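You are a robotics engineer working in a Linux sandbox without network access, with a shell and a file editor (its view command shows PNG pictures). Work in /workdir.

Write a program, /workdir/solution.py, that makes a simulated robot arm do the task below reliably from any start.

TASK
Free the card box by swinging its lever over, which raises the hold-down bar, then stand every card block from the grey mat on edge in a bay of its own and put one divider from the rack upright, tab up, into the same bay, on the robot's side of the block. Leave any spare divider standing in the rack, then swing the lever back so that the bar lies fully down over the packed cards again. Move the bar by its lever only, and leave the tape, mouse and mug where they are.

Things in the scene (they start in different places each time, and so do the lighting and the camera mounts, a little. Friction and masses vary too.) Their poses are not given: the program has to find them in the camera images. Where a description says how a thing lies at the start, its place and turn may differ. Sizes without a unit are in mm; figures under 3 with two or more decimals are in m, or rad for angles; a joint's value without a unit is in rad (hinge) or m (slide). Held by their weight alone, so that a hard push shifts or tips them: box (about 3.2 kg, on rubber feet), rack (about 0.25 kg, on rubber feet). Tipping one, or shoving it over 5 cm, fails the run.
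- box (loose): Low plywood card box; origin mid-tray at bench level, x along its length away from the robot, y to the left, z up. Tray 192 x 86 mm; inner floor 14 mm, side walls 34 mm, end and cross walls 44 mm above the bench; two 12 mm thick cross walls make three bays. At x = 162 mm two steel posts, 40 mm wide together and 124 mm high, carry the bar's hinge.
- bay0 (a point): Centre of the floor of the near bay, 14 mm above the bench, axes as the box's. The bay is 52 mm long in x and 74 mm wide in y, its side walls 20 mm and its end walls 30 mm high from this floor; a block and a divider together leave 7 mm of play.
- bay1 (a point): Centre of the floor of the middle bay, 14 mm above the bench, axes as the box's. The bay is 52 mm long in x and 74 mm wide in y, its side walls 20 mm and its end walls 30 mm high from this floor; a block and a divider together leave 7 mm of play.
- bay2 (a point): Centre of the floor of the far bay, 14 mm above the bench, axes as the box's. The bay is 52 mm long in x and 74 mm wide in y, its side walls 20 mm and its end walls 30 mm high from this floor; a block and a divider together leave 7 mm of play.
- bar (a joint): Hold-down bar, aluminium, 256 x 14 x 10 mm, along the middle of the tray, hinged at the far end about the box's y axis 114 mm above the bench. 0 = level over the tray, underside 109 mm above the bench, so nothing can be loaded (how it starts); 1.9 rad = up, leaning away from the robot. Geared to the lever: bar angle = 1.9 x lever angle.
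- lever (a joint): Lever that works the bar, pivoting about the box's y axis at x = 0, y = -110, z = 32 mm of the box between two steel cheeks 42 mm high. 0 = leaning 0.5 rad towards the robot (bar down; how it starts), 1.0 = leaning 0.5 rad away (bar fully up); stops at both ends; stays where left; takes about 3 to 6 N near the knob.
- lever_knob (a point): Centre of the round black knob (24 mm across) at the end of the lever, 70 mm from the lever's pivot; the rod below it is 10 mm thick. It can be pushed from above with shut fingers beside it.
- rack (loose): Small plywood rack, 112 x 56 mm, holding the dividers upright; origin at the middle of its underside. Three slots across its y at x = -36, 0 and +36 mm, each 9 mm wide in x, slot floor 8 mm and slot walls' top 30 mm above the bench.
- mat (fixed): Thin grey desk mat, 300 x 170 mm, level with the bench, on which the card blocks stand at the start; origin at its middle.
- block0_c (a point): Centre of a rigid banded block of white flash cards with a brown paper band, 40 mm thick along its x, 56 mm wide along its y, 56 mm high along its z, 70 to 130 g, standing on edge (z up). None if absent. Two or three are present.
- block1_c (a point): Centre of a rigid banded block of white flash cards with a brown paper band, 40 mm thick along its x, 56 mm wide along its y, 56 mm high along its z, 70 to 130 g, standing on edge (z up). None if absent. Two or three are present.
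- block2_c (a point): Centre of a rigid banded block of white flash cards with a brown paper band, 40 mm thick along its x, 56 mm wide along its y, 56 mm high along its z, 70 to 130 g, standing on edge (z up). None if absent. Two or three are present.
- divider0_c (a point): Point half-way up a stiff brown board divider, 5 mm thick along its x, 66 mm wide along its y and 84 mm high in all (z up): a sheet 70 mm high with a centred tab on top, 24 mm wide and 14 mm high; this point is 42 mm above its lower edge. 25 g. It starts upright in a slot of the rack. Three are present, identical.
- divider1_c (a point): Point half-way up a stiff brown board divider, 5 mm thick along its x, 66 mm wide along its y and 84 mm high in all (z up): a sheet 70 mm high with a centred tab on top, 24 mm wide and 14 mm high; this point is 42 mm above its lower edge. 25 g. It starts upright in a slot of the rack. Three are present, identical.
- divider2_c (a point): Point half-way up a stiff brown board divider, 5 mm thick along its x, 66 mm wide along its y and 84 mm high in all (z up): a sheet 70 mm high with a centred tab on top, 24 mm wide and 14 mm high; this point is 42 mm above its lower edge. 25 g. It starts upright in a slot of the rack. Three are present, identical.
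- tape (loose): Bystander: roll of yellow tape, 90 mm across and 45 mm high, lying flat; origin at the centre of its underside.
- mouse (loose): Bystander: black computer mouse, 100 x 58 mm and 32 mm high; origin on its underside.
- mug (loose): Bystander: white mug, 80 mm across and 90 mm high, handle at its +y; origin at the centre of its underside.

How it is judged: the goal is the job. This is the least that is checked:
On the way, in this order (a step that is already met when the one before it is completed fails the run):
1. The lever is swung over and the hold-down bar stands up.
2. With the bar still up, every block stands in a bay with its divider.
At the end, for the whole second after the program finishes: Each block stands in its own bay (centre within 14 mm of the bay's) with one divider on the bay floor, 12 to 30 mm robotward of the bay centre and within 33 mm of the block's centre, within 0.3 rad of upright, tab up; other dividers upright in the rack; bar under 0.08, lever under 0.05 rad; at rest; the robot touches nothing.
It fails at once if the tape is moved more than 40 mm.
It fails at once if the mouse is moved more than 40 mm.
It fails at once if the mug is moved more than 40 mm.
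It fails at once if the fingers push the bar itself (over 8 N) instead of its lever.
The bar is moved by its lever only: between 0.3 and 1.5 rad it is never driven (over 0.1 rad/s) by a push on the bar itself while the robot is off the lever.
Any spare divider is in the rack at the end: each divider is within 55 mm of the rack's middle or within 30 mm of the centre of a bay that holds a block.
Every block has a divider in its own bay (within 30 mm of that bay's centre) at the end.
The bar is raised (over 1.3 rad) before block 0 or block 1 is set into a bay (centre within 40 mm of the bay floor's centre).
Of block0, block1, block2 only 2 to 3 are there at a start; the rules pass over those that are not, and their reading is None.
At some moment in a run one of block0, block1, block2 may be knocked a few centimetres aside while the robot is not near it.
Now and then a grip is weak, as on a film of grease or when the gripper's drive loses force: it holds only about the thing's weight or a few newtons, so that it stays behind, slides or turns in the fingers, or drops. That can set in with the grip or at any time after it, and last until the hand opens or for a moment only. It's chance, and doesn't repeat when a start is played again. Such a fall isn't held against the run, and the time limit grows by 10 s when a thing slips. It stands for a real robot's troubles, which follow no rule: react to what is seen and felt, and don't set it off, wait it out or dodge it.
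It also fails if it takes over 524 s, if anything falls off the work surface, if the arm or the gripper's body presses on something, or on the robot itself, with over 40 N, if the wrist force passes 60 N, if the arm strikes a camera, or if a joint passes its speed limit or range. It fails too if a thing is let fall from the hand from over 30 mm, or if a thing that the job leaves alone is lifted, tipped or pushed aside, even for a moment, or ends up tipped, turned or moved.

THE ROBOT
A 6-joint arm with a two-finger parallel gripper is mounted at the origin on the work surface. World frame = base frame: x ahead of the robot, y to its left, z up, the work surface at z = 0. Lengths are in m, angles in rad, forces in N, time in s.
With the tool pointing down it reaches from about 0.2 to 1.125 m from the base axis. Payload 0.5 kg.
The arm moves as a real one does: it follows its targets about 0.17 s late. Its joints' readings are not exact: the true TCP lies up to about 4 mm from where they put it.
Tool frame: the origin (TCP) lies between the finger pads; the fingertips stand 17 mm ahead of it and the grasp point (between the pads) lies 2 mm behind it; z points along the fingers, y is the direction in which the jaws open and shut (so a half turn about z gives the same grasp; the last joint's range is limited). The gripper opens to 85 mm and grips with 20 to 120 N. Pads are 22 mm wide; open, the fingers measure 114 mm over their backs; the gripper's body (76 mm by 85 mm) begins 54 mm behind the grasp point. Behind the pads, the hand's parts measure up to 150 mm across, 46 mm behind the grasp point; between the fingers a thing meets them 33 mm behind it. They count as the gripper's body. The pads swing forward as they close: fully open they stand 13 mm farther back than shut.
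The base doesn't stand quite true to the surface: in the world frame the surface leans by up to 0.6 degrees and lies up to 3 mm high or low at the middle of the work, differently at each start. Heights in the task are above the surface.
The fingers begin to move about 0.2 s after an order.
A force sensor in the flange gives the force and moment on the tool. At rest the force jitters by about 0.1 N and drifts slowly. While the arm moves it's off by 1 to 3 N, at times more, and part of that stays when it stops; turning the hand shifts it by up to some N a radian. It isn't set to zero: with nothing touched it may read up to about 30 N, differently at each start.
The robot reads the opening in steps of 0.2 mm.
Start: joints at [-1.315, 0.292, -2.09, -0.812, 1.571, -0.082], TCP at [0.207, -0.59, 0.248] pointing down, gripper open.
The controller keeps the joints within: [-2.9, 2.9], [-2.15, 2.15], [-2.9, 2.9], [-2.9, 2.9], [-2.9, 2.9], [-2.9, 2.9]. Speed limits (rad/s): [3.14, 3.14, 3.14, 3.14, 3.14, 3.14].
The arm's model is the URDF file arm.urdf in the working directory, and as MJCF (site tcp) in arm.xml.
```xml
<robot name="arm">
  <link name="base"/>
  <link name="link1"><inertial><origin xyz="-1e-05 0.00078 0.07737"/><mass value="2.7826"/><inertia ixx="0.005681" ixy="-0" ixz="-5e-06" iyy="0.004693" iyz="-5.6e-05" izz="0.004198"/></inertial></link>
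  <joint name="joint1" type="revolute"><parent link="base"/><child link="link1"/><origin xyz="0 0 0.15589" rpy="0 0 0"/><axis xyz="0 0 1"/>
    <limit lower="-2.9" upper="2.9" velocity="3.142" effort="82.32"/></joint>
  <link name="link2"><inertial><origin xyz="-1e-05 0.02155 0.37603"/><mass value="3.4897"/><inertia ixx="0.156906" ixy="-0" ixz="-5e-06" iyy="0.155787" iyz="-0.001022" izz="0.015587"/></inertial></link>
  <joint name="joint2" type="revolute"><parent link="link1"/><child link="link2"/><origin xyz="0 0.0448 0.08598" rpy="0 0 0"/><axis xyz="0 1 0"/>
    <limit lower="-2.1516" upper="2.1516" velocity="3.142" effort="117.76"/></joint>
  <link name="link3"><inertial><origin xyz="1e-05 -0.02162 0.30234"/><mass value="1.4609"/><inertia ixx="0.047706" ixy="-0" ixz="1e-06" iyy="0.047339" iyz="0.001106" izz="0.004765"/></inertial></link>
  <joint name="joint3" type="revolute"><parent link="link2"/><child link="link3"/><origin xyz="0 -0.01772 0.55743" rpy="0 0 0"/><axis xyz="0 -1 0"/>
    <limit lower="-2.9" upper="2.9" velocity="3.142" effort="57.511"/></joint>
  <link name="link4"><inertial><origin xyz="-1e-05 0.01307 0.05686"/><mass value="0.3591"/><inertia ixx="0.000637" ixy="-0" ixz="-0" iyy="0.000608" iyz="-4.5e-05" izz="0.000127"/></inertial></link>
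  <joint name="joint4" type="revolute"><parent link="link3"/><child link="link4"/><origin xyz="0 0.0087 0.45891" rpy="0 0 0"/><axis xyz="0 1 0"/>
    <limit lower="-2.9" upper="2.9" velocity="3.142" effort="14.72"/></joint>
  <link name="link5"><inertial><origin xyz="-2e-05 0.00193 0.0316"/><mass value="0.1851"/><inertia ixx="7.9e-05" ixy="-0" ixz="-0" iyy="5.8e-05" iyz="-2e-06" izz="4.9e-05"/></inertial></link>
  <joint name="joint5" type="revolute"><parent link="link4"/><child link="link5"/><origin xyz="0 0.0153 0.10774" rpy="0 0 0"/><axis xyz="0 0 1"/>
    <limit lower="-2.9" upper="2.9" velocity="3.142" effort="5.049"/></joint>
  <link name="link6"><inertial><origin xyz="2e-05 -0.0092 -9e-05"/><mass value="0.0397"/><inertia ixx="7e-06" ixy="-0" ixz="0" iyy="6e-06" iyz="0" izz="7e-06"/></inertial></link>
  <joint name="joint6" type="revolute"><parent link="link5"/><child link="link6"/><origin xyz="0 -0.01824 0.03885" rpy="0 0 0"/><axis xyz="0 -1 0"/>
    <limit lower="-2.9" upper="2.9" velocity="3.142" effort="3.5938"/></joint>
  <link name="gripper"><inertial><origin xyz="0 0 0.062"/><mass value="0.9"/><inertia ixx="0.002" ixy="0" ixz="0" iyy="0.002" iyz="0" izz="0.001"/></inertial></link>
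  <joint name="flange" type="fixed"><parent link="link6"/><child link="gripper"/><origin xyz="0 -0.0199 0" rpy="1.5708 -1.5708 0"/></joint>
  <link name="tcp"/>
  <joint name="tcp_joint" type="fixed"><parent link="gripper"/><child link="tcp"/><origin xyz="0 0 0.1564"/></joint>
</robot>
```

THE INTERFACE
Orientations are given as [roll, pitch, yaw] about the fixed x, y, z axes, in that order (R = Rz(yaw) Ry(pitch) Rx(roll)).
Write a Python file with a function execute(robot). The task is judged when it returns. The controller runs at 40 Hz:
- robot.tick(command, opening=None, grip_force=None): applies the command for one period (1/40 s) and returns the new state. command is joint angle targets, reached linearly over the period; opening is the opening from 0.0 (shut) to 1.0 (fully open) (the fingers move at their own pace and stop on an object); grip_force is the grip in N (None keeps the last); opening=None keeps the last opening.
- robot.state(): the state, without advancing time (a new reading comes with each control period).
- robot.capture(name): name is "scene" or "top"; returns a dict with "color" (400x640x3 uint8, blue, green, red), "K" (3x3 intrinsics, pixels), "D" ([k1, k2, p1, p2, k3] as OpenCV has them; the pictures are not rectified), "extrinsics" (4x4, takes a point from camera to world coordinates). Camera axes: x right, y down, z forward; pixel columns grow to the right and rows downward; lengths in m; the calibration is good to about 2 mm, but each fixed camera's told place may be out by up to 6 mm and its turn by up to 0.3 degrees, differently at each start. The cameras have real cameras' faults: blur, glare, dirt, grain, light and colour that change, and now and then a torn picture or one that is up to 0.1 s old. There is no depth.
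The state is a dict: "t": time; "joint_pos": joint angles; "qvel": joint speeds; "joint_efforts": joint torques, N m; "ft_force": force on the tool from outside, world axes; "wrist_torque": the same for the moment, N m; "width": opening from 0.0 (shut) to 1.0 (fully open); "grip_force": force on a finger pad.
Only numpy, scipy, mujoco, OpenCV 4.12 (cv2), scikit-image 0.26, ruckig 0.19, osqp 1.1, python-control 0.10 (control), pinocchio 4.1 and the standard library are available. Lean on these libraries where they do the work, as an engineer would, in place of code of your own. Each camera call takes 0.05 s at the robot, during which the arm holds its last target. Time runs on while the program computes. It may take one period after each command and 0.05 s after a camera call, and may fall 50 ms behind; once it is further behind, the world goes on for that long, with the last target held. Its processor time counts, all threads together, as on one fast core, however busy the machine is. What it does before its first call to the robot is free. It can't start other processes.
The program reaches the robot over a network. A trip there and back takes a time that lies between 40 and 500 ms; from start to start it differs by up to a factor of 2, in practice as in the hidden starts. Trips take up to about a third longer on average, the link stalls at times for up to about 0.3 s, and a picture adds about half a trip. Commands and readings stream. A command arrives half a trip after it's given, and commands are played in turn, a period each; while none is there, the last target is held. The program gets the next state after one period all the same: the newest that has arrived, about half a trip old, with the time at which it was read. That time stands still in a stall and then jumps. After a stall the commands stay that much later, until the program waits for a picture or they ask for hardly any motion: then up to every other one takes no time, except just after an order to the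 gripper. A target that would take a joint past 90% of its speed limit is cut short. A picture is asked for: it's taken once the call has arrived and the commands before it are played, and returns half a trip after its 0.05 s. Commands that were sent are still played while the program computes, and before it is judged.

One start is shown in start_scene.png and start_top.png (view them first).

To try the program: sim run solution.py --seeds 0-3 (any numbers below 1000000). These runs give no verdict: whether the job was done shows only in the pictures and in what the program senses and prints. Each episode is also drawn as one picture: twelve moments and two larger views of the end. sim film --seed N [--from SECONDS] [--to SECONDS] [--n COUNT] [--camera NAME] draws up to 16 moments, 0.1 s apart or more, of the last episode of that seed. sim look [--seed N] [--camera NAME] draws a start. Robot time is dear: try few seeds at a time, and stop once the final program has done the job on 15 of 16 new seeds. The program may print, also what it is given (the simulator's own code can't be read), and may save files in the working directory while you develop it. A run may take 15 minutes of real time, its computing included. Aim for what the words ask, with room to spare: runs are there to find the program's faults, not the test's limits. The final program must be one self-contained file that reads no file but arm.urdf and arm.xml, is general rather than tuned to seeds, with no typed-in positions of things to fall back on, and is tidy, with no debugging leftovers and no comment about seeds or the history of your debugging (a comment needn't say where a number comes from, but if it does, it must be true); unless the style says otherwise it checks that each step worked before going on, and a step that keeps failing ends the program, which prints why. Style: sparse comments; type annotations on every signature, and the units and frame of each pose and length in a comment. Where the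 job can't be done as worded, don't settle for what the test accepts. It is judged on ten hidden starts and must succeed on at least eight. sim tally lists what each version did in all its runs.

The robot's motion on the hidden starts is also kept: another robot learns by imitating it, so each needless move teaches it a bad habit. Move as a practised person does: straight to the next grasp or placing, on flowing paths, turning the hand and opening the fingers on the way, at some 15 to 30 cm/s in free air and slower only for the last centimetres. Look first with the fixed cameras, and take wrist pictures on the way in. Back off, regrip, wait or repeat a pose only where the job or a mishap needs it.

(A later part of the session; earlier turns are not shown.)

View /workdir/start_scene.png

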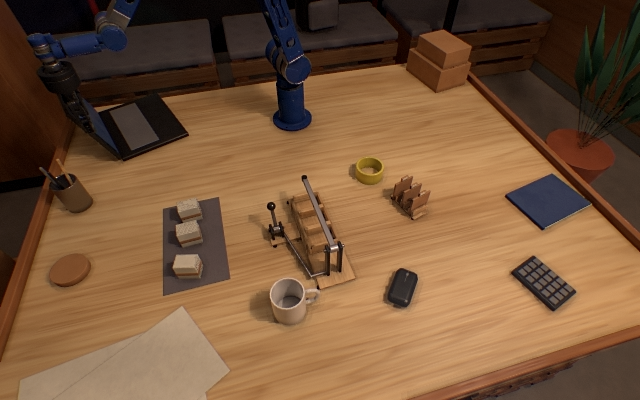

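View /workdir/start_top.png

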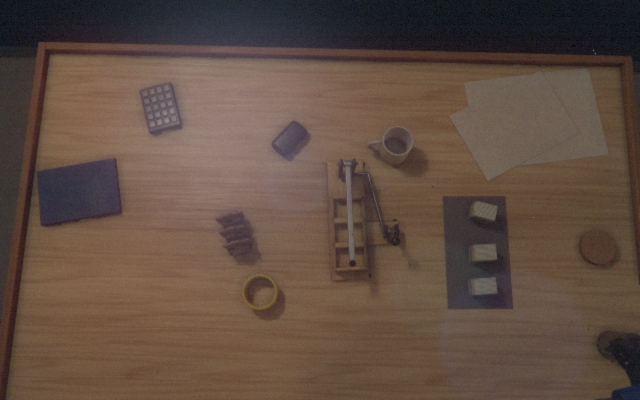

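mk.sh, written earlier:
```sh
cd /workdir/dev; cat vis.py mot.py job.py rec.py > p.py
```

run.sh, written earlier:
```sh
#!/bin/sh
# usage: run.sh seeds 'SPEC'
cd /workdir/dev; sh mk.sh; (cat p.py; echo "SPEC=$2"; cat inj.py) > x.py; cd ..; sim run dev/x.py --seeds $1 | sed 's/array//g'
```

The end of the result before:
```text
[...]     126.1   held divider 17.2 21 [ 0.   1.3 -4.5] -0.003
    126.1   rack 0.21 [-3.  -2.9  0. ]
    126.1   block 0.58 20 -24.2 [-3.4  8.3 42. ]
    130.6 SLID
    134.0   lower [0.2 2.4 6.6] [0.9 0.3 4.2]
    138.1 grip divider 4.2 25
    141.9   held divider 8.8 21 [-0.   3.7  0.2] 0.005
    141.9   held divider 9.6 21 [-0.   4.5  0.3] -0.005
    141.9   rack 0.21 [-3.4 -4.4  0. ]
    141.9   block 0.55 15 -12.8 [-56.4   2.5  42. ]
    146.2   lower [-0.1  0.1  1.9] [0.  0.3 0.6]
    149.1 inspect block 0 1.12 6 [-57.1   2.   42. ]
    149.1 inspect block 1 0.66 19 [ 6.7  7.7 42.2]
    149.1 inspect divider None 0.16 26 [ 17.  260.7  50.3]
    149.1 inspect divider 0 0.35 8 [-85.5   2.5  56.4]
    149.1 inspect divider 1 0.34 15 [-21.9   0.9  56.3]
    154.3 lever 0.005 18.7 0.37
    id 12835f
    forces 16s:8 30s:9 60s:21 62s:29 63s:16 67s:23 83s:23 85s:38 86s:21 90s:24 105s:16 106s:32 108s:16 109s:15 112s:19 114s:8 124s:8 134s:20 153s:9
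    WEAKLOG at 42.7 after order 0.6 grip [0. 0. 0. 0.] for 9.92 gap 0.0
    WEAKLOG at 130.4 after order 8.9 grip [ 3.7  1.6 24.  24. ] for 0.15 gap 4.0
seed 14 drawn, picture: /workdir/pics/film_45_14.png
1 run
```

```bash
cd /workdir/dev; export OMP_NUM_THREADS=1; python pl.py 12835f 80 87; cp /tmp/pl.png /tmp/a.png; python pl.py 299822 57 62
```

View /tmp/pl.png

View /tmp/a.png

View /workdir/pics/film_45_14.png

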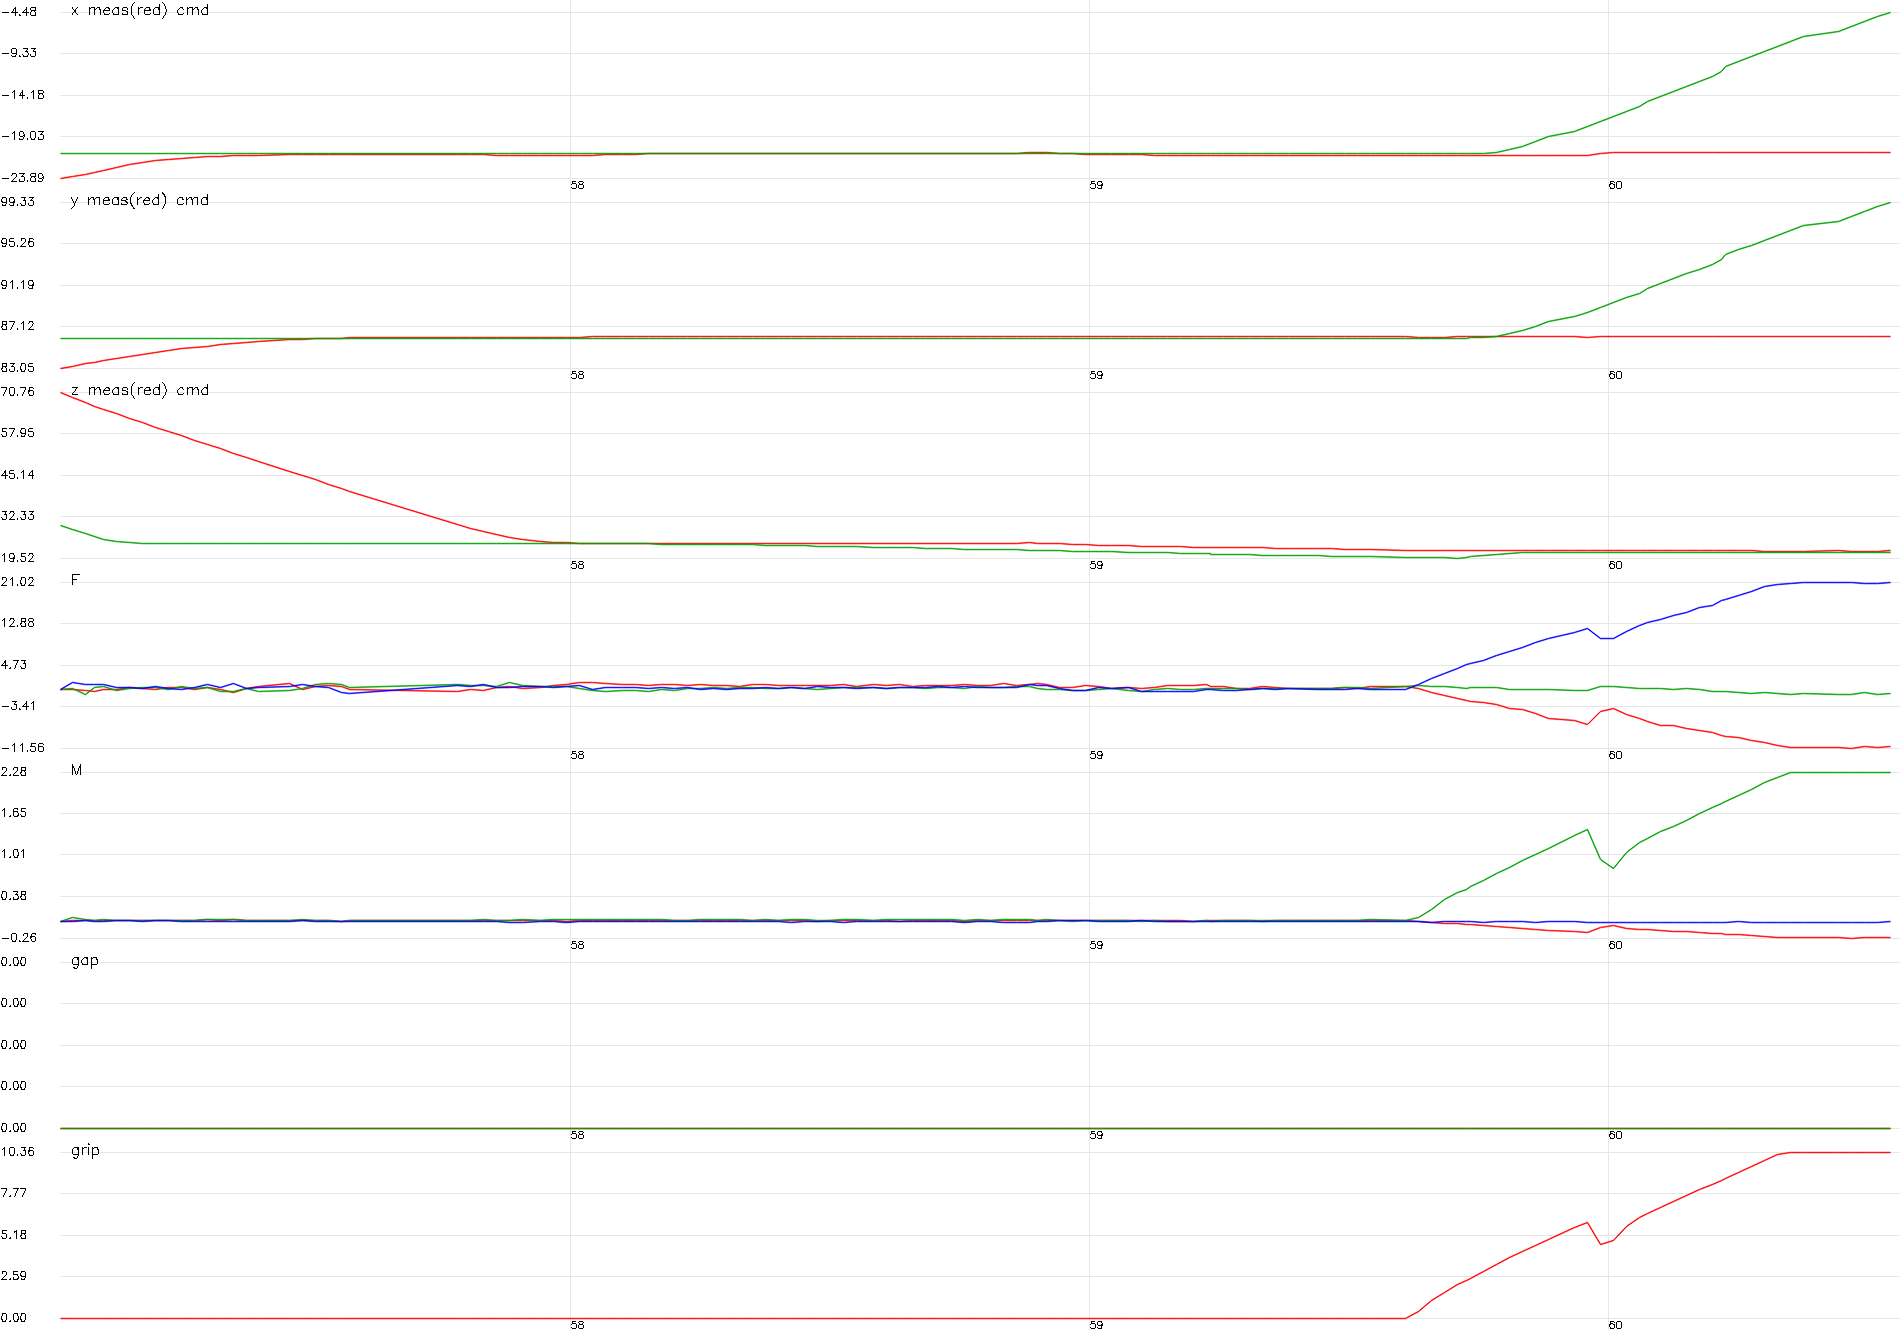

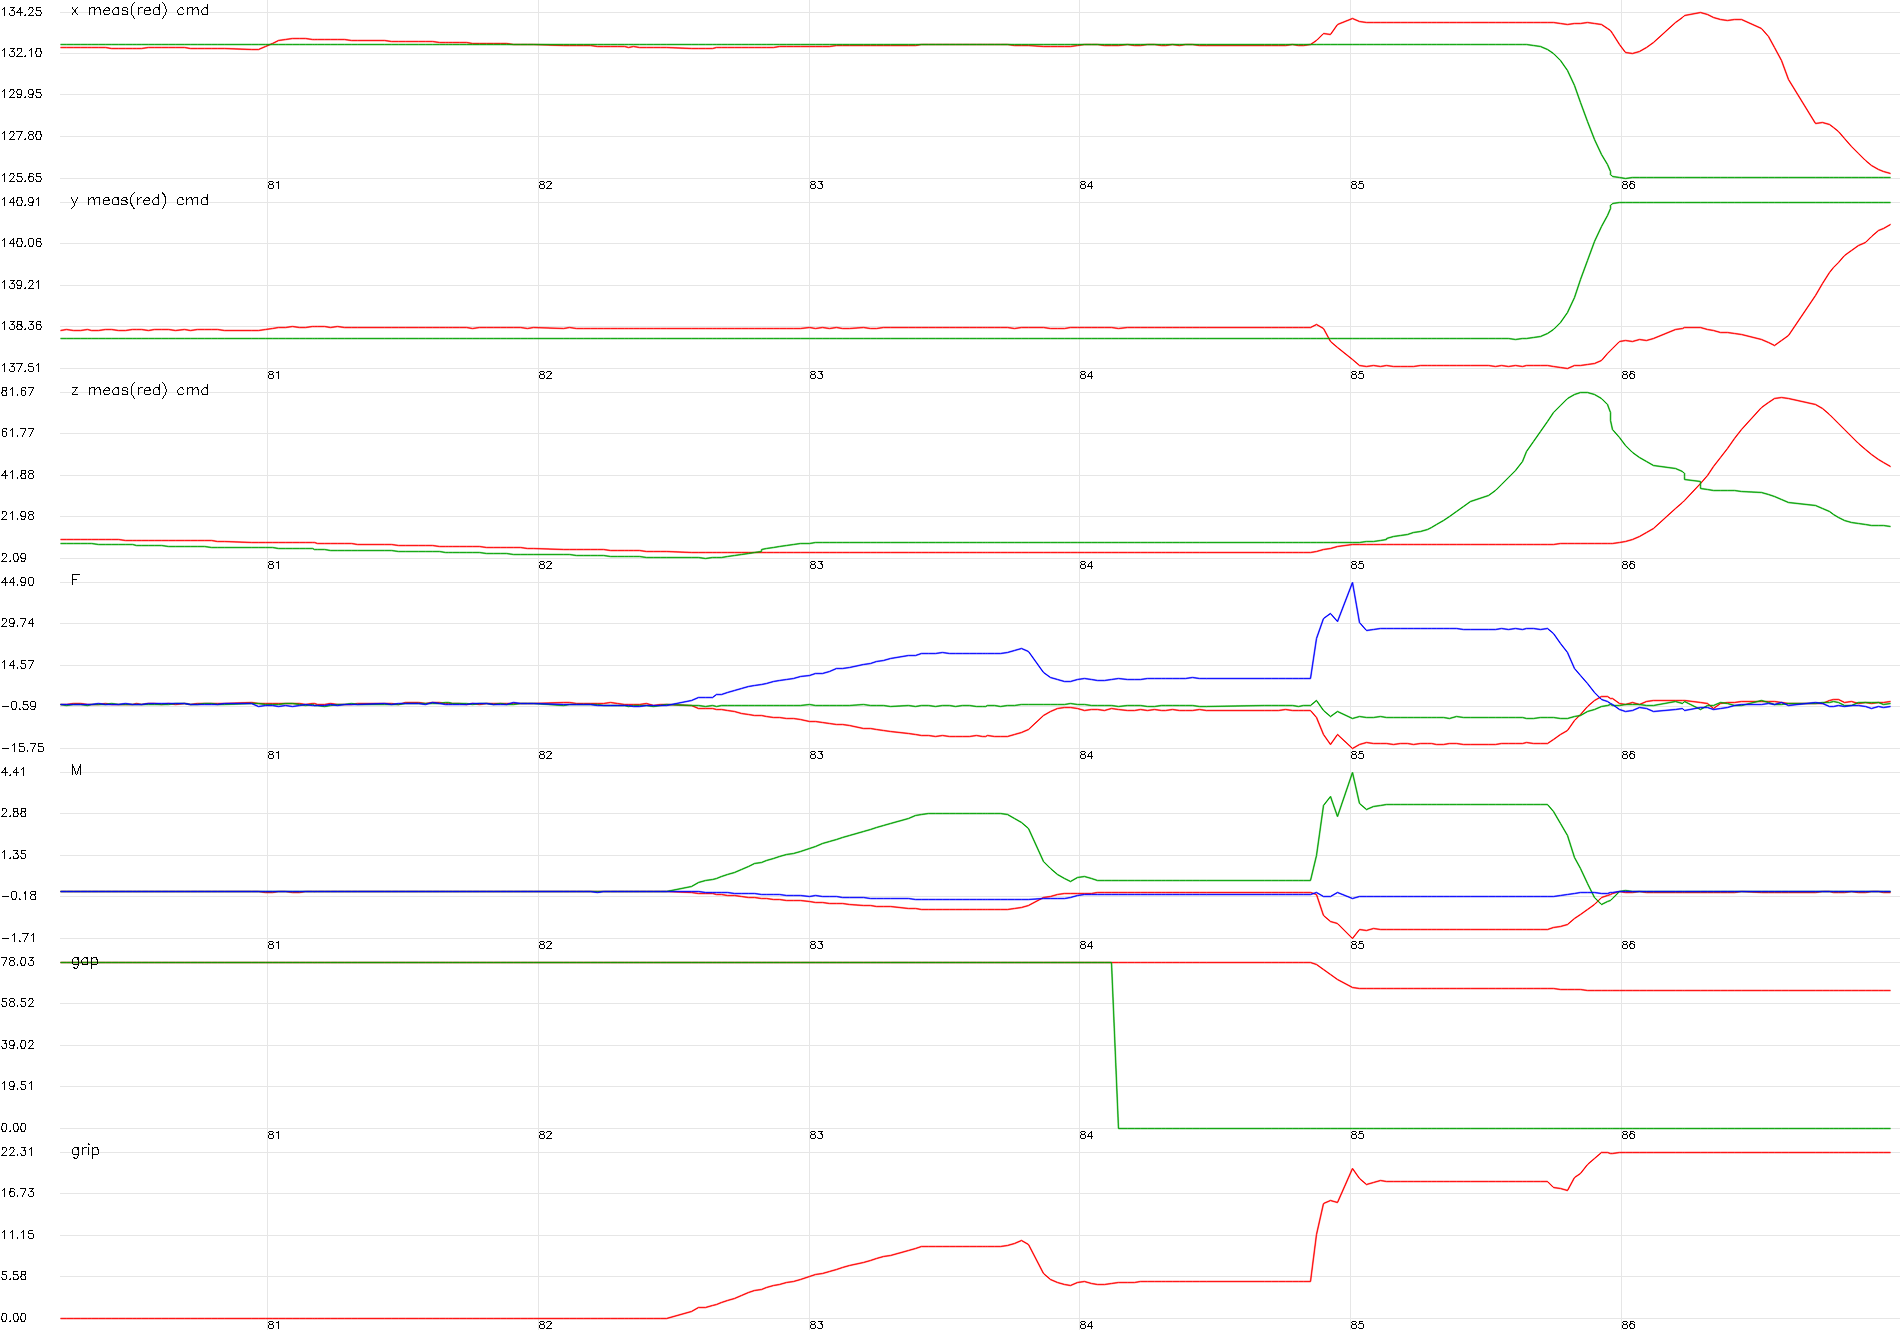

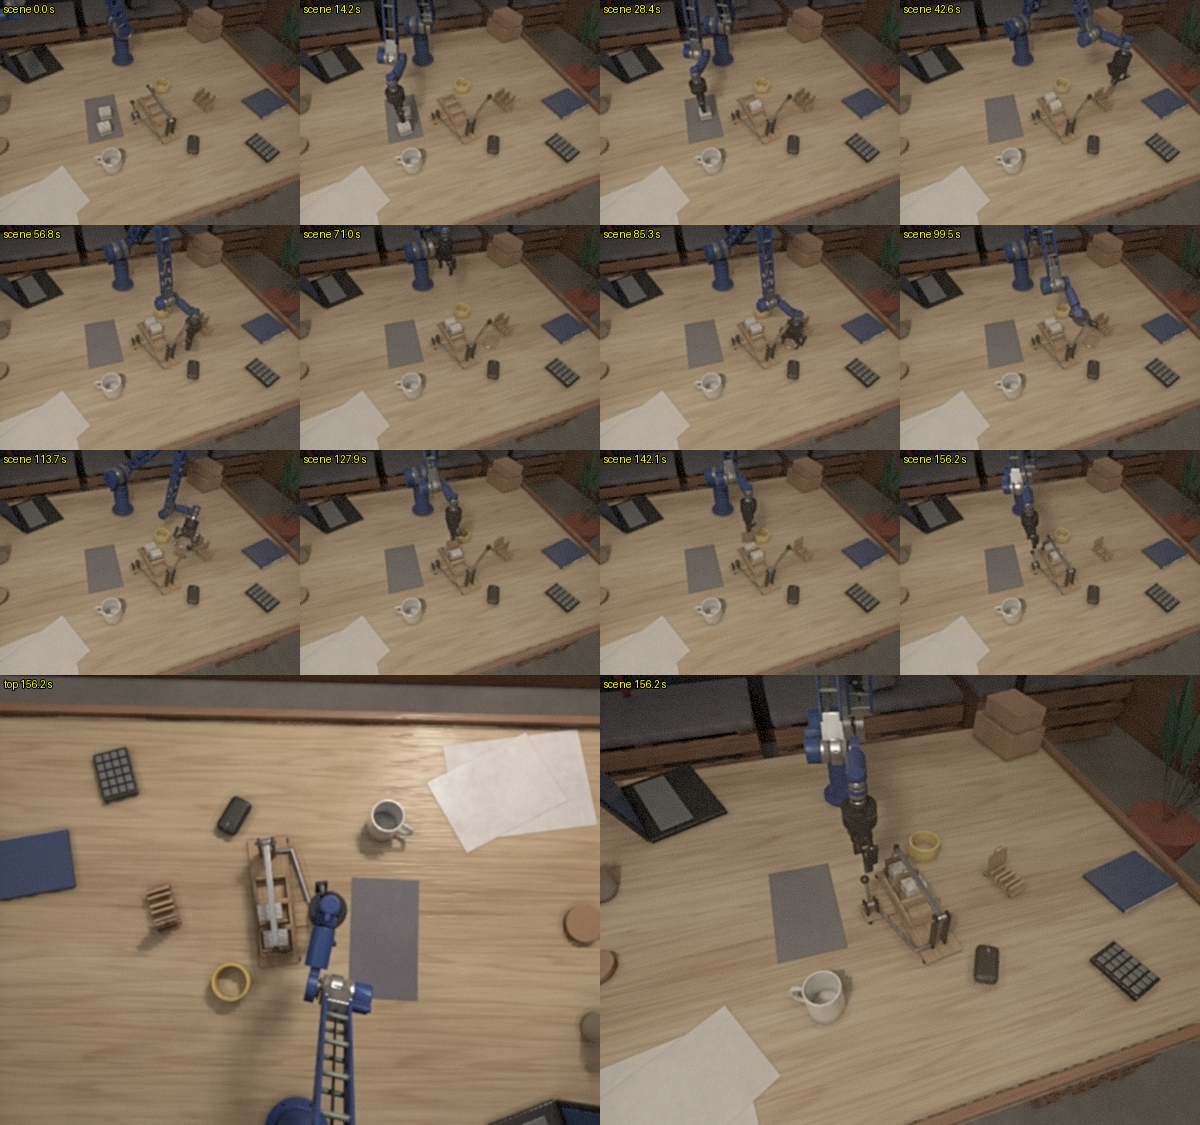

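```bash
cd /workdir/dev; cat > e.py <<'E'
from ed import F
j=F('job.py')
j.sub('''        return raised(hand, (arm.log[-1].hand - hand)[2, 3])
''','''        touching = raised(hand, (arm.log[-1].hand - hand)[2, 3])
        arm.move([Way(raised(touching, 14 * MM), 0.05)])  # the servos go on pressing until the hand is lifted clear
        arm.hold(0.5)
        return touching
''')
j.sub("            if min(room) > 0 and all(","            # Pushed away from the base, the fingertips would dig in.\n            if steps[1] @ middle < 0 and min(room) > 0 and all(")
j.sub('''        pressing = raised(self.touch_down(self.route(raised(hand, 55 * MM), 0.0), hand), -0.5 * MM)
        felt = arm.feeler()
        arm.move([Way(pressing, 0.02, MM), Way(shift @ pressing, 0.03)], lambda: np.linalg.norm(felt()[:3]) > 30)
''','''        pressing = raised(self.touch_down(self.route(raised(hand, 55 * MM), 0.0), hand), -0.5 * MM)
        felt = arm.feeler()
        arm.move([Way(pressing, 0.02, MM), Way(shift @ pressing, 0.015)], lambda: np.linalg.norm(felt()[:3]) > 22)
''')
j.sub("swing + 0.7 * MM), 0.02)])","swing + 1.0 * MM), 0.02)])")
j.save()
E
python e.py; sh mk.sh; cat > t20.py <<'E'
from t19 import *
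T,C,D=pickle.load(open(f'dev/data/r_299822.pkl','rb')); F=D['finds'][0]
j,t,views,cs=job('299822',F); t.frame=D['looks'][F['look']]['found']
j.touch_down=lambda w,h:h; j.arm.move=lambda *a:0; j.drag(t)
E
OMP_NUM_THREADS=1 python t20.py && sh run.sh 9 "{'299822':[('divider','drop',220)]}"
```

```text
Traceback (most recent call last):
  File "/workdir/dev/t20.py", line 4, in <module>
    j.touch_down=lambda w,h:h; j.arm.move=lambda *a:0; j.drag(t)
                                                       ~~~~~~^^^
  File "/workdir/dev/p.py", line 1240, in drag
    raise Failure(f"the fingers have no room to take the {thing.name} where it lies")
p.Failure: the fingers have no room to take the divider where it lies
```

```bash
cd /workdir/dev; cat > e.py <<'E'
from ed import F
j=F('job.py')
j.sub("            # Pushed away from the base, the fingertips would dig in.\n            if steps[1] @ middle < 0 and min(room)","            if min(room)")
j.sub("                options.append((room[-1], hand","                outwards = steps[-1] @ middle / np.linalg.norm(middle)  # that way the fingertips dig in\n                options.append((room[-1] - 0.5 * max(outwards, 0.0), hand")
j.sub("hand), -0.5 * MM)","hand), -0.3 * MM)").sub("Way(pressing, 0.02, MM)","Way(pressing, 0.015, 0.0)")
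j.save()
E
python e.py; sh mk.sh;OMP_NUM_THREADS=1 python t20.py && sh run.sh 9 "{'299822':[('divider','drop',220)]}"
```

```text
    DRAG [49.5 49.5  0. ]
seed 9: ran (75.76 s, 9.73 s of it while the program computed)
  peaks (forces smoothed over 0.04 s; joint_speed as a share of its limit): {'wrist_N': 24.41, 'joint_speed': 0.57}
  printed:
    4.0 survey [0.54, 0.53, 0.94, 1.06, 0.43] [1.0, 0.99, 0.25, 0.21]
    9.0 hand 0.92 [3.5 3.7 1.6]
    14.9 lever 1.0 20.8 0.49
    14.9 track 0.6 22 0.2
    14.9 track 0.6 10 2.6
    17.0 grip block 39.2 25
    21.0   held block 16.8 23 [0.  0.4 1.9] -0.009
    21.0   held block 19.3 25 [0.  0.5 2. ] -0.018
    24.7   lower [-1.9 -0.1  1.4] [ 0.4 -0.7  2.5]
    28.4 track 0.64 24 0.6
    30.5 grip block 39.2 24
    34.3   held block 16.4 25 [0.  0.2 1. ] -0.003
    34.3   held block 18.7 25 [-0.   0.6  1. ] -0.016
    36.7   lower [-2.9  0.2  0.5] [ 0.4 -0.2  2.5]
    42.4 grip divider 4.2 26
    43.9 INJECT drop
    46.2 LOST [-161.8 -212.4  102.9] [ 14.1  62.5 192.9]
    51.8 find divider [32.2, 8.7, 8.3, 8.0, 32.4, 8.6, 8.4, 8.3, 32.4, 8.6, 8.4, 8.3, 32.4, 8.6, 8.5, 8.1, 8.6, 8.4, 8.3, 32.6, 0.7] 0.52 57 [-20.1  97.    2.5] [-100.    0.   -0.]
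    59.6   bench [-0.2  0.1  0.8]
    66.4 DRAG [49.5 49.5  0. ]
    72.9 find divider [22.6, 7.8, 7.2, 6.9, 22.7, 7.9, 7.2, 6.9, 22.6, 7.8, 7.2, 7.0, 24.5, 7.8, 7.0, 6.9, 24.5, 7.8, 6.9, 6.9, 0.5] 0.46 52 [ 32.2 140.6   2.5] [-100.   -0.   -0.]
    73.2 PLAN False [ 46.7 146.8  42. ] False True 0.79 0.79 0.078 [-12.1   0.   18.5]
    Stopped: the hand cannot be brought to [0.3 0.1 0.2] m
    id 299822
    forces 11s:9 31s:9 60s:25 63s:8
    WEAKLOG at 44.9 after order 0.7 grip [0. 0. 0. 0.] for 15.24 gap 0.0
    WEAKLOG at 60.4 after order 16.28 grip [7.3 0.  0.  0. ] for 12.77 gap 0.0
seed 9 drawn, picture: /workdir/pics/film_46_9.png
1 run
```

```bash
cd /workdir/dev; python - <<'E'
import pickle,numpy as np
np.set_printoptions(precision=2,suppress=True)
T,C,D=pickle.load(open('data/r_299822.pkl','rb'))
for x in T[-30::5]+T[-1:]: print(x[0])
E
cat > e.py <<'E'
from ed import F
F('mot.py').sub("abs(joints[5]) > max(2.6, abs(self.joints[5]))","(abs(joints) > np.maximum(SAFE_RANGE, abs(self.joints)))[2:].any()").sub("GRIP = 20.0","SAFE_RANGE = np.array([2.7, 2.0, 2.8, 2.7, 2.7, 2.6])  # rad; leaves planned moves room to round their corners\nGRIP = 20.0").sub(")))[2:].any()","))).any()").save()
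F('job.py').sub("[raised(pick, 0.1), pick, raised(pick, 0.12)","[shifted(pick, z=55), pick, raised(pick, 0.12)").save()
E
python e.py; sh mk.sh; export OMP_NUM_THREADS=1; python t19.py db 299822 12835f ac7335 | grep -v find;  python t16.py | grep -v survey
```

```text
[ 0.16 -0.42 -2.75 -0.76  1.57 -1.78]
[ 0.16 -0.42 -2.75 -0.76  1.57 -1.77]
[ 0.16 -0.39 -2.76 -0.82  1.59 -1.73]
[ 0.14 -0.32 -2.78 -0.94  1.62 -1.65]
[ 0.13 -0.21 -2.81 -1.12  1.66 -1.53]
[ 0.13 -0.09 -2.84 -1.33  1.7  -1.4 ]
[ 0.13  0.02 -2.86 -1.51  1.72 -1.29]
299822 divider
  t 5.1 [-20.1  97.    2.5] [-100.    0.   -0.]
  tplan 3.3 bay 1
299822 divider
  t 3.8 [ 32.2 140.6   2.5] [-100.   -0.   -0.]
    PLAN False [ 46.7 146.8   2.5] False True 0.0 0.0 0.078 [-6.8  0.  18. ]
  tplan 3.6 bay 1
12835f divider
  t 4.9 [132.1 146.5   2.5] [-100.   -0.   -0.]
    PLAN False [115.2 155.5   2.5] False True 0.0 0.0 0.078 [-6.8 -0.  18. ]
  tplan 4.7 bay 1
12835f divider
  t 3.7 [122.  152.7   2.5] [-100.    0.    0.]
    PLAN False [115.2 155.5   2.5] False True 0.0 0.0 0.078 [-6.8 -0.  18. ]
  tplan 0.8 bay 1
12835f divider
  t 3.6 [117.1 158.4   2.5] [-100.    0.    0.]
    PLAN False [115.2 155.5   2.5] False True 0.0 0.0 0.078 [-6.8 -0.  18. ]
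  tplan 2.4 bay 1
12835f divider
  t 4.3 [ 21.8 147.   42. ] [  0.   0. 100.]
  tplan 0.1 bay 1
ac7335 divider
  t 5.6 [-55.8 267.1   2.5] [-100.    0.    0.]
    PLAN False [-17.8 288.3  42. ] False True 0.79 0.79 0.078 [-12.1   0.   18.5]
  tplan 0.5 bay 2
ac7335 divider
  t 3.5 [45.8 -2.2 58.1] [ 9.4 -5.3 99.4]
ac7335 divider
  t 4.0 [ 52.7 146.9   2.5] [-100.   -0.   -0.]
    PLAN False [ 39.5 146.5  42. ] False True 0.79 0.79 0.078 [-12.1   0.   18.5]
  tplan 0.5 bay 2
ac7335 divider
  t 3.7 [44.6  1.6 56.8] [-3.8 -1.  99.9]
0 [85.6 85.5 84.4 49.9 50.7 49.3] [  0.    0.  -39.9]
1 [86.5 87.1 85.  49.9 48.5 49.5] [  0.    0.  -39.9]
2 [88.2 84.4 83.5 51.4 55.4 49.7] [  0.    0.  -39.9]
3 [76.4 76.8 76.6 45.2 45.  45.7] [  0.    0.  -39.9]
4 [85.3 83.8 78.9 44.9 52.3 51.5] [  0.    0.  -39.9]
5 [84.3 84.2 51.5 51.1] [  0.    0.  -39.9]
6 [86.1 99.5 45.7 45.2] [  0.    0.  -39.9]
7 [82.7 81.9 82.4 48.3 48.4 47.8] [ -0.   -0.  -39.9]
8 [81.7 86.1 50.5 49.5] [  0.    0.  -39.9]
9 [73.5 78.9 46.5 46.9] [  0.    0.  -39.9]
10 [78.3 79.5 46.3 48. ] [  0.    0.  -39.9]
11 [80.4 81.3 84.3 45.5 47.6 49.2] [  0.    0.  -39.9]
12 [72.1 71.8 72.5 41.9 42.5 42.5] [  0.    0.  -39.9]
13 [93.2 51.2 31.1 30.7] [  0.    0.  -39.9]
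14 [86.  81.1 46.9 48.1] [  0.    0.  -39.9]
15 [64.9 72.9 47.9 46.4] [  0.    0.  -39.9]
```

```bash
cd /workdir/dev; cat > e.py <<'E'
from ed import F
F('mot.py').sub("[2.7, 2.0, 2.8, 2.7, 2.7, 2.6]","[2.7, 2.0, 2.8, 2.75, 2.7, 2.6]").save()
j=F('job.py')
j.sub("[shifted(pick, z=55), pick, raised(pick, 0.12)","[*self.entrance(pick), pick, raised(pick, 0.12)")
j.sub("    def wrist_passes(",'''    @staticmethod
    def entrance(pick: Array) -> list[Array]:
        """Hand poses that lead to a grasp; the hand leans only once it is over the thing."""
        near = shifted(pick, z=55)
        upright = raised(near, 50 * MM)
        upright[:3, :3] = levelled(near, np.zeros(3))[:3, :3] if tilt(pick) < 0.7 else pose(yaw=heading(pick))[:3, :3]
        return [upright, near] if tilt(pick) > 0.2 else [near]

    def wrist_passes(''')
j.sub('''        upright = raised(near, 50 * MM)
        upright[:3, :3] = levelled(near, np.zeros(3))[:3, :3] if tilt(pick) < 0.7 else pose(yaw=heading(pick))[:3, :3]
        return [upright, near] if tilt(pick) > 0.2 else [near]
''','''        return [pose(raised(near, 50 * MM)[:3, 3], heading(pick)), near] if tilt(pick) > 0.2 else [near]
''')
j.sub("            ways = [*self.route(shifted(plan.pick, z=55), plan.gap), Way(before, 0.2, 10 * MM)]","            first, *rest = self.entrance(plan.pick)\n            ways = [*self.route(first, plan.gap), *map(Way, rest), Way(before, 0.2, 10 * MM)]")
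j.sub('''            plans = (self.plan(thing, [spot @ way for way in ways], False)
                     for ways, spot in itertools.product((standing, lying), self.free_spots(thing)))
''','''            spots = self.free_spots(thing)
            choices = [(spot, standing) for spot in spots]
            choices += [(spot, lying) for spot in spots if distance(spot, thing.frame) > 60 * MM]
            plans = (self.plan(thing, [spot @ way for way in ways], False) for spot, ways in choices)
''')
j.sub("    def free_spots(self, thing: Thing) -> list[Array]:\n        \"\"\"Poses of a few roomy patches of the bench, nearest first.\"\"\"","    def free_spots(self, thing: Thing) -> list[Array]:\n        \"\"\"Poses of a few roomy patches of the bench, the near and roomiest first.\"\"\"")
j.between("        others, found = self.surroundings(thing), []\n        spots","    def choose(",'''        others, rated, found = self.surroundings(thing), [], []
        for x, y in itertools.product(np.arange(0.4, 0.71, 0.04), np.arange(-0.44, 0.45, 0.04)):
            spot, room = pose((x, y, 0)), clearance(np.array([[x, y, 0.01], [x, y, 0.12]]), others)
            if room > 85 * MM:
                rated.append((distance(spot, thing.frame) - 3 * min(room, 130 * MM), spot))
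        for _, spot in sorted(rated, key=lambda entry: entry[0]):
            if all(distance(spot, other) > 90 * MM for other in found):
                found.append(spot)
        return found[:4]

''')
j.save()
E
python e.py; sh mk.sh; export OMP_NUM_THREADS=1; python t19.py db 299822 12835f ac7335 | grep -v find
```

```text
299822 divider
  t 5.1 [-20.1  97.    2.5] [-100.    0.   -0.]
  tplan 3.5 bay 1
299822 divider
  t 3.7 [ 32.2 140.6   2.5] [-100.   -0.   -0.]
    PLAN False [-70.7 270.3   2.5] False True 0.0 0.0 0.078 [-6.8  0.  18. ]
  tplan 4.5 bay 1
12835f divider
  t 5.0 [132.1 146.5   2.5] [-100.   -0.   -0.]
    PLAN False [215.9 221.4   2.5] False True 0.0 0.0 0.078 [-6.8 -0.  18. ]
  tplan 6.4 bay 1
12835f divider
  t 3.7 [122.  152.7   2.5] [-100.    0.    0.]
    PLAN False [215.9 221.4   2.5] False True 0.0 0.0 0.078 [-6.8 -0.  18. ]
  tplan 0.9 bay 1
12835f divider
  t 4.0 [117.1 158.4   2.5] [-100.    0.    0.]
    PLAN False [215.9 221.4   2.5] False True 0.0 0.0 0.078 [-6.8 -0.  18. ]
  tplan 2.7 bay 1
12835f divider
  t 4.3 [ 21.8 147.   42. ] [  0.   0. 100.]
  tplan 0.1 bay 1
ac7335 divider
  t 5.2 [-55.8 267.1   2.5] [-100.    0.    0.]
    PLAN True [45.  0. 56.] False True 0.79 0.79 0.078 [-12.1   0.   18.5]
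  tplan 0.1 bay 2
ac7335 divider
  t 3.6 [45.8 -2.2 58.1] [ 9.4 -5.3 99.4]
ac7335 divider
  t 3.7 [ 52.7 146.9   2.5] [-100.   -0.   -0.]
    PLAN True [45. -0. 56.] False True 0.79 0.79 0.078 [-12.1   0.   18.5]
  tplan 0.1 bay 2
ac7335 divider
  t 3.5 [44.6  1.6 56.8] [-3.8 -1.  99.9]
```

```bash
cd /workdir/dev; cat > e.py <<'E'
from ed import F
j=F('job.py')
j.sub("seen.quality < 0.15:","seen.quality < 0.12:")
j.sub("                block.frame = seen.frame\n        return None","                print(f\"A block has moved by {distance(seen.frame, block.frame) / MM:.0f} mm.\")\n                block.frame = seen.frame\n        return None")
j.sub("        arm = self.arm\n        azimuth =","        print(f\"Looking for a {thing.name}.\")\n        arm = self.arm\n        azimuth =")
j.sub("            log('WEAK',","            print(f\"The grip on a {thing.name} is weak; gripping again.\")\n            log('WEAK',")
j.sub("        log('LOST',","        print(\"The hand has lost what it held.\")\n        log('LOST',")
j.sub("            log('SLID')","            print(\"The grip gave for a moment; going on slowly.\")\n            log('SLID')")
j.sub("            log('BLOCKED',","            print(f\"A {thing.name} met something {early / MM:.0f} mm above the bay's floor; stepping aside.\")\n            log('BLOCKED',")
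j.sub("        log('  block',","        log('  block',")
j.sub("        # The divider goes down behind the block and pushes it home.\n","        # The divider goes down behind the block and pushes it home.\n")
j.sub('''        Job(robot).run()
''','''        Job(robot).run()
        print("The box is packed and closed.")
''')
j.save()
E
python e.py
cat > build.py <<'E'
head='''"""Pack the card box: raise the bar by its lever, stand each block and a divider in a bay, lower the bar.

Things are found by fitting their edges to the two fixed cameras. Every step is checked by sight or by feel;
what has slipped, dropped or been knocked is looked for and taken up again.
Lengths are in m unless a comment says mm, angles in rad.
"""
'''
s=''.join(open(f'/workdir/dev/{n}.py').read() for n in ('vis','mot','job'))
open('/workdir/solution.py','w').write(head+''.join(l for l in s.splitlines(True) if not l.rstrip().endswith('# DEV')).rstrip()+'\n')
import ast,re
s=open('/workdir/solution.py').read(); t=ast.parse(s)
for n in ast.walk(t):
    if isinstance(n,ast.FunctionDef):
        if n.returns is None or any(a.annotation is None and a.arg!='self' for a in n.args.args): print('annot',n.name)
names=set(re.findall(r'[A-Za-z_]\w*',s))
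for n in ast.walk(t):
    nm=n.name if isinstance(n,(ast.FunctionDef,ast.ClassDef)) else n.id if isinstance(n,ast.Name) and isinstance(n.ctx,ast.Store) else n.attr if isinstance(n,ast.Attribute) and isinstance(n.ctx,ast.Store) else (n.asname or n.name) if isinstance(n,ast.alias) else None
    if nm and len(re.findall(r'\b'+nm+r'\b',s))<2: print('unused',nm)
for i,l in enumerate(s.splitlines(),1):
    if len(l)>120: print(i,len(l),l.strip())
print(len(s.splitlines()))
E
python build.py; python -m pyflakes ../solution.py 2>&1 | head
```

```text
unused execute
unused annotations
unused __call__
465 126 responses[twice] = np.pad(-math.cos(twice) * tensor[height][0] - math.sin(twice) * tensor[height][1], pad)
562 123 return [np.array([GRID_X[i], GRID_Y[j]]) for i, j in summits(np.where(allowed, field, -np.inf), count, int(3 * sigma))]
578 126 """Keep-out cylinders, bench frame: the mug with its handle and the tape by their rims, and dark things like the mouse."""
611 121 data.qvel[:] = np.r_[velocity * rng.uniform(0.3, 1.1), 0, 0, 0] + scatter * rng.normal(0, [0.06] * 3 + [2.0] * 3)
681 126 chunks += [np.linspace(here, entry, count)[1:], (1 - t) ** 2 * entry + 2 * t * (1 - t) * nodes[i + 1] + t * t * leave]
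690 124 bend = np.linalg.norm(np.diff(np.diff(points, axis=0) / step[:, None], axis=0), axis=1) / np.maximum(step[1:], 0.5 * MM)
691 122 limit = np.r_[0, np.minimum(np.array([way.speed for way in ways])[owner[1:-1]] ** 2, ACCELERATION / (bend + 1e-6)), 0]
697 121 samples = np.stack([np.convolve(np.interp(ticks, times, column), np.ones(5) / 5, "valid") for column in points.T], 1)
966 123 found = [f for f in find_blocks([view], allowed, blockers, 5, tipped=True) if self.fits_in(block, f.frame)]
1034 121 fits = [refined(guess, 400) for guess in guesses + falls(thing.solid, mishap.frame, mishap.velocity, others, 90)]
1053 121 points = apply(frame, [[x, y, -5.5 * MM] for x in (-20 * MM, 20 * MM) for y in np.linspace(-24, 24, 9) * MM])
1082 122 def route(self, goal: Array, gap: float | None = None, load: Thing | None = None, hang: float = 20 * MM) -> list[Way]:
1090 121 stops[1:1] = [pose(self.box[:3, 0] * min(0.0, 40 * MM - p[0])) @ hand for p, hand in ((a, start), (b, goal))]
1118 121 ways = [Way(pushing(arc[0], -7, 35), 0.2), Way(pushing(arc[0], -7, -1), 0.1, 4 * MM), Way(pushing(arc[0]), 0.04),
1360 128 seen = max((fit([view], BLOCK, self.box @ pose((BAY_X[bay] + x * MM, 0, FLOOR + 28 * MM)), flat(4 * MM, 0.08), blockers)
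1369 131 return [(-6, 45, 0.2), (-6, 33, 0.06), (-6, 25, 0.04 if proven else 0.005), (-1, 7, 0.04), (2, 4, 0.015), (2, 2, 0.01)]
1381 121 ways = [Way(raised(pose(x * MM * self.box[:3, 0]) @ plan.place, z * MM), speed, 3 * MM) for x, z, speed in steps]
1403 123 touch = flange[:2] + ((height - flange[2]) * force[:2] + [-moment[1], moment[0]]) / max(force[2], 1.0) - centre[:2]
1470 121 return min((b for b in self.blocks if b.bay is None), key=lambda b: (-b.tries, distance(b.frame, self.arm.hand)))
1542 121 if any(d.bay is None and (distance(d.frame, self.rack) > 70 * MM or tilt(d.frame) > 0.3) for d in self.dividers):
1551
```

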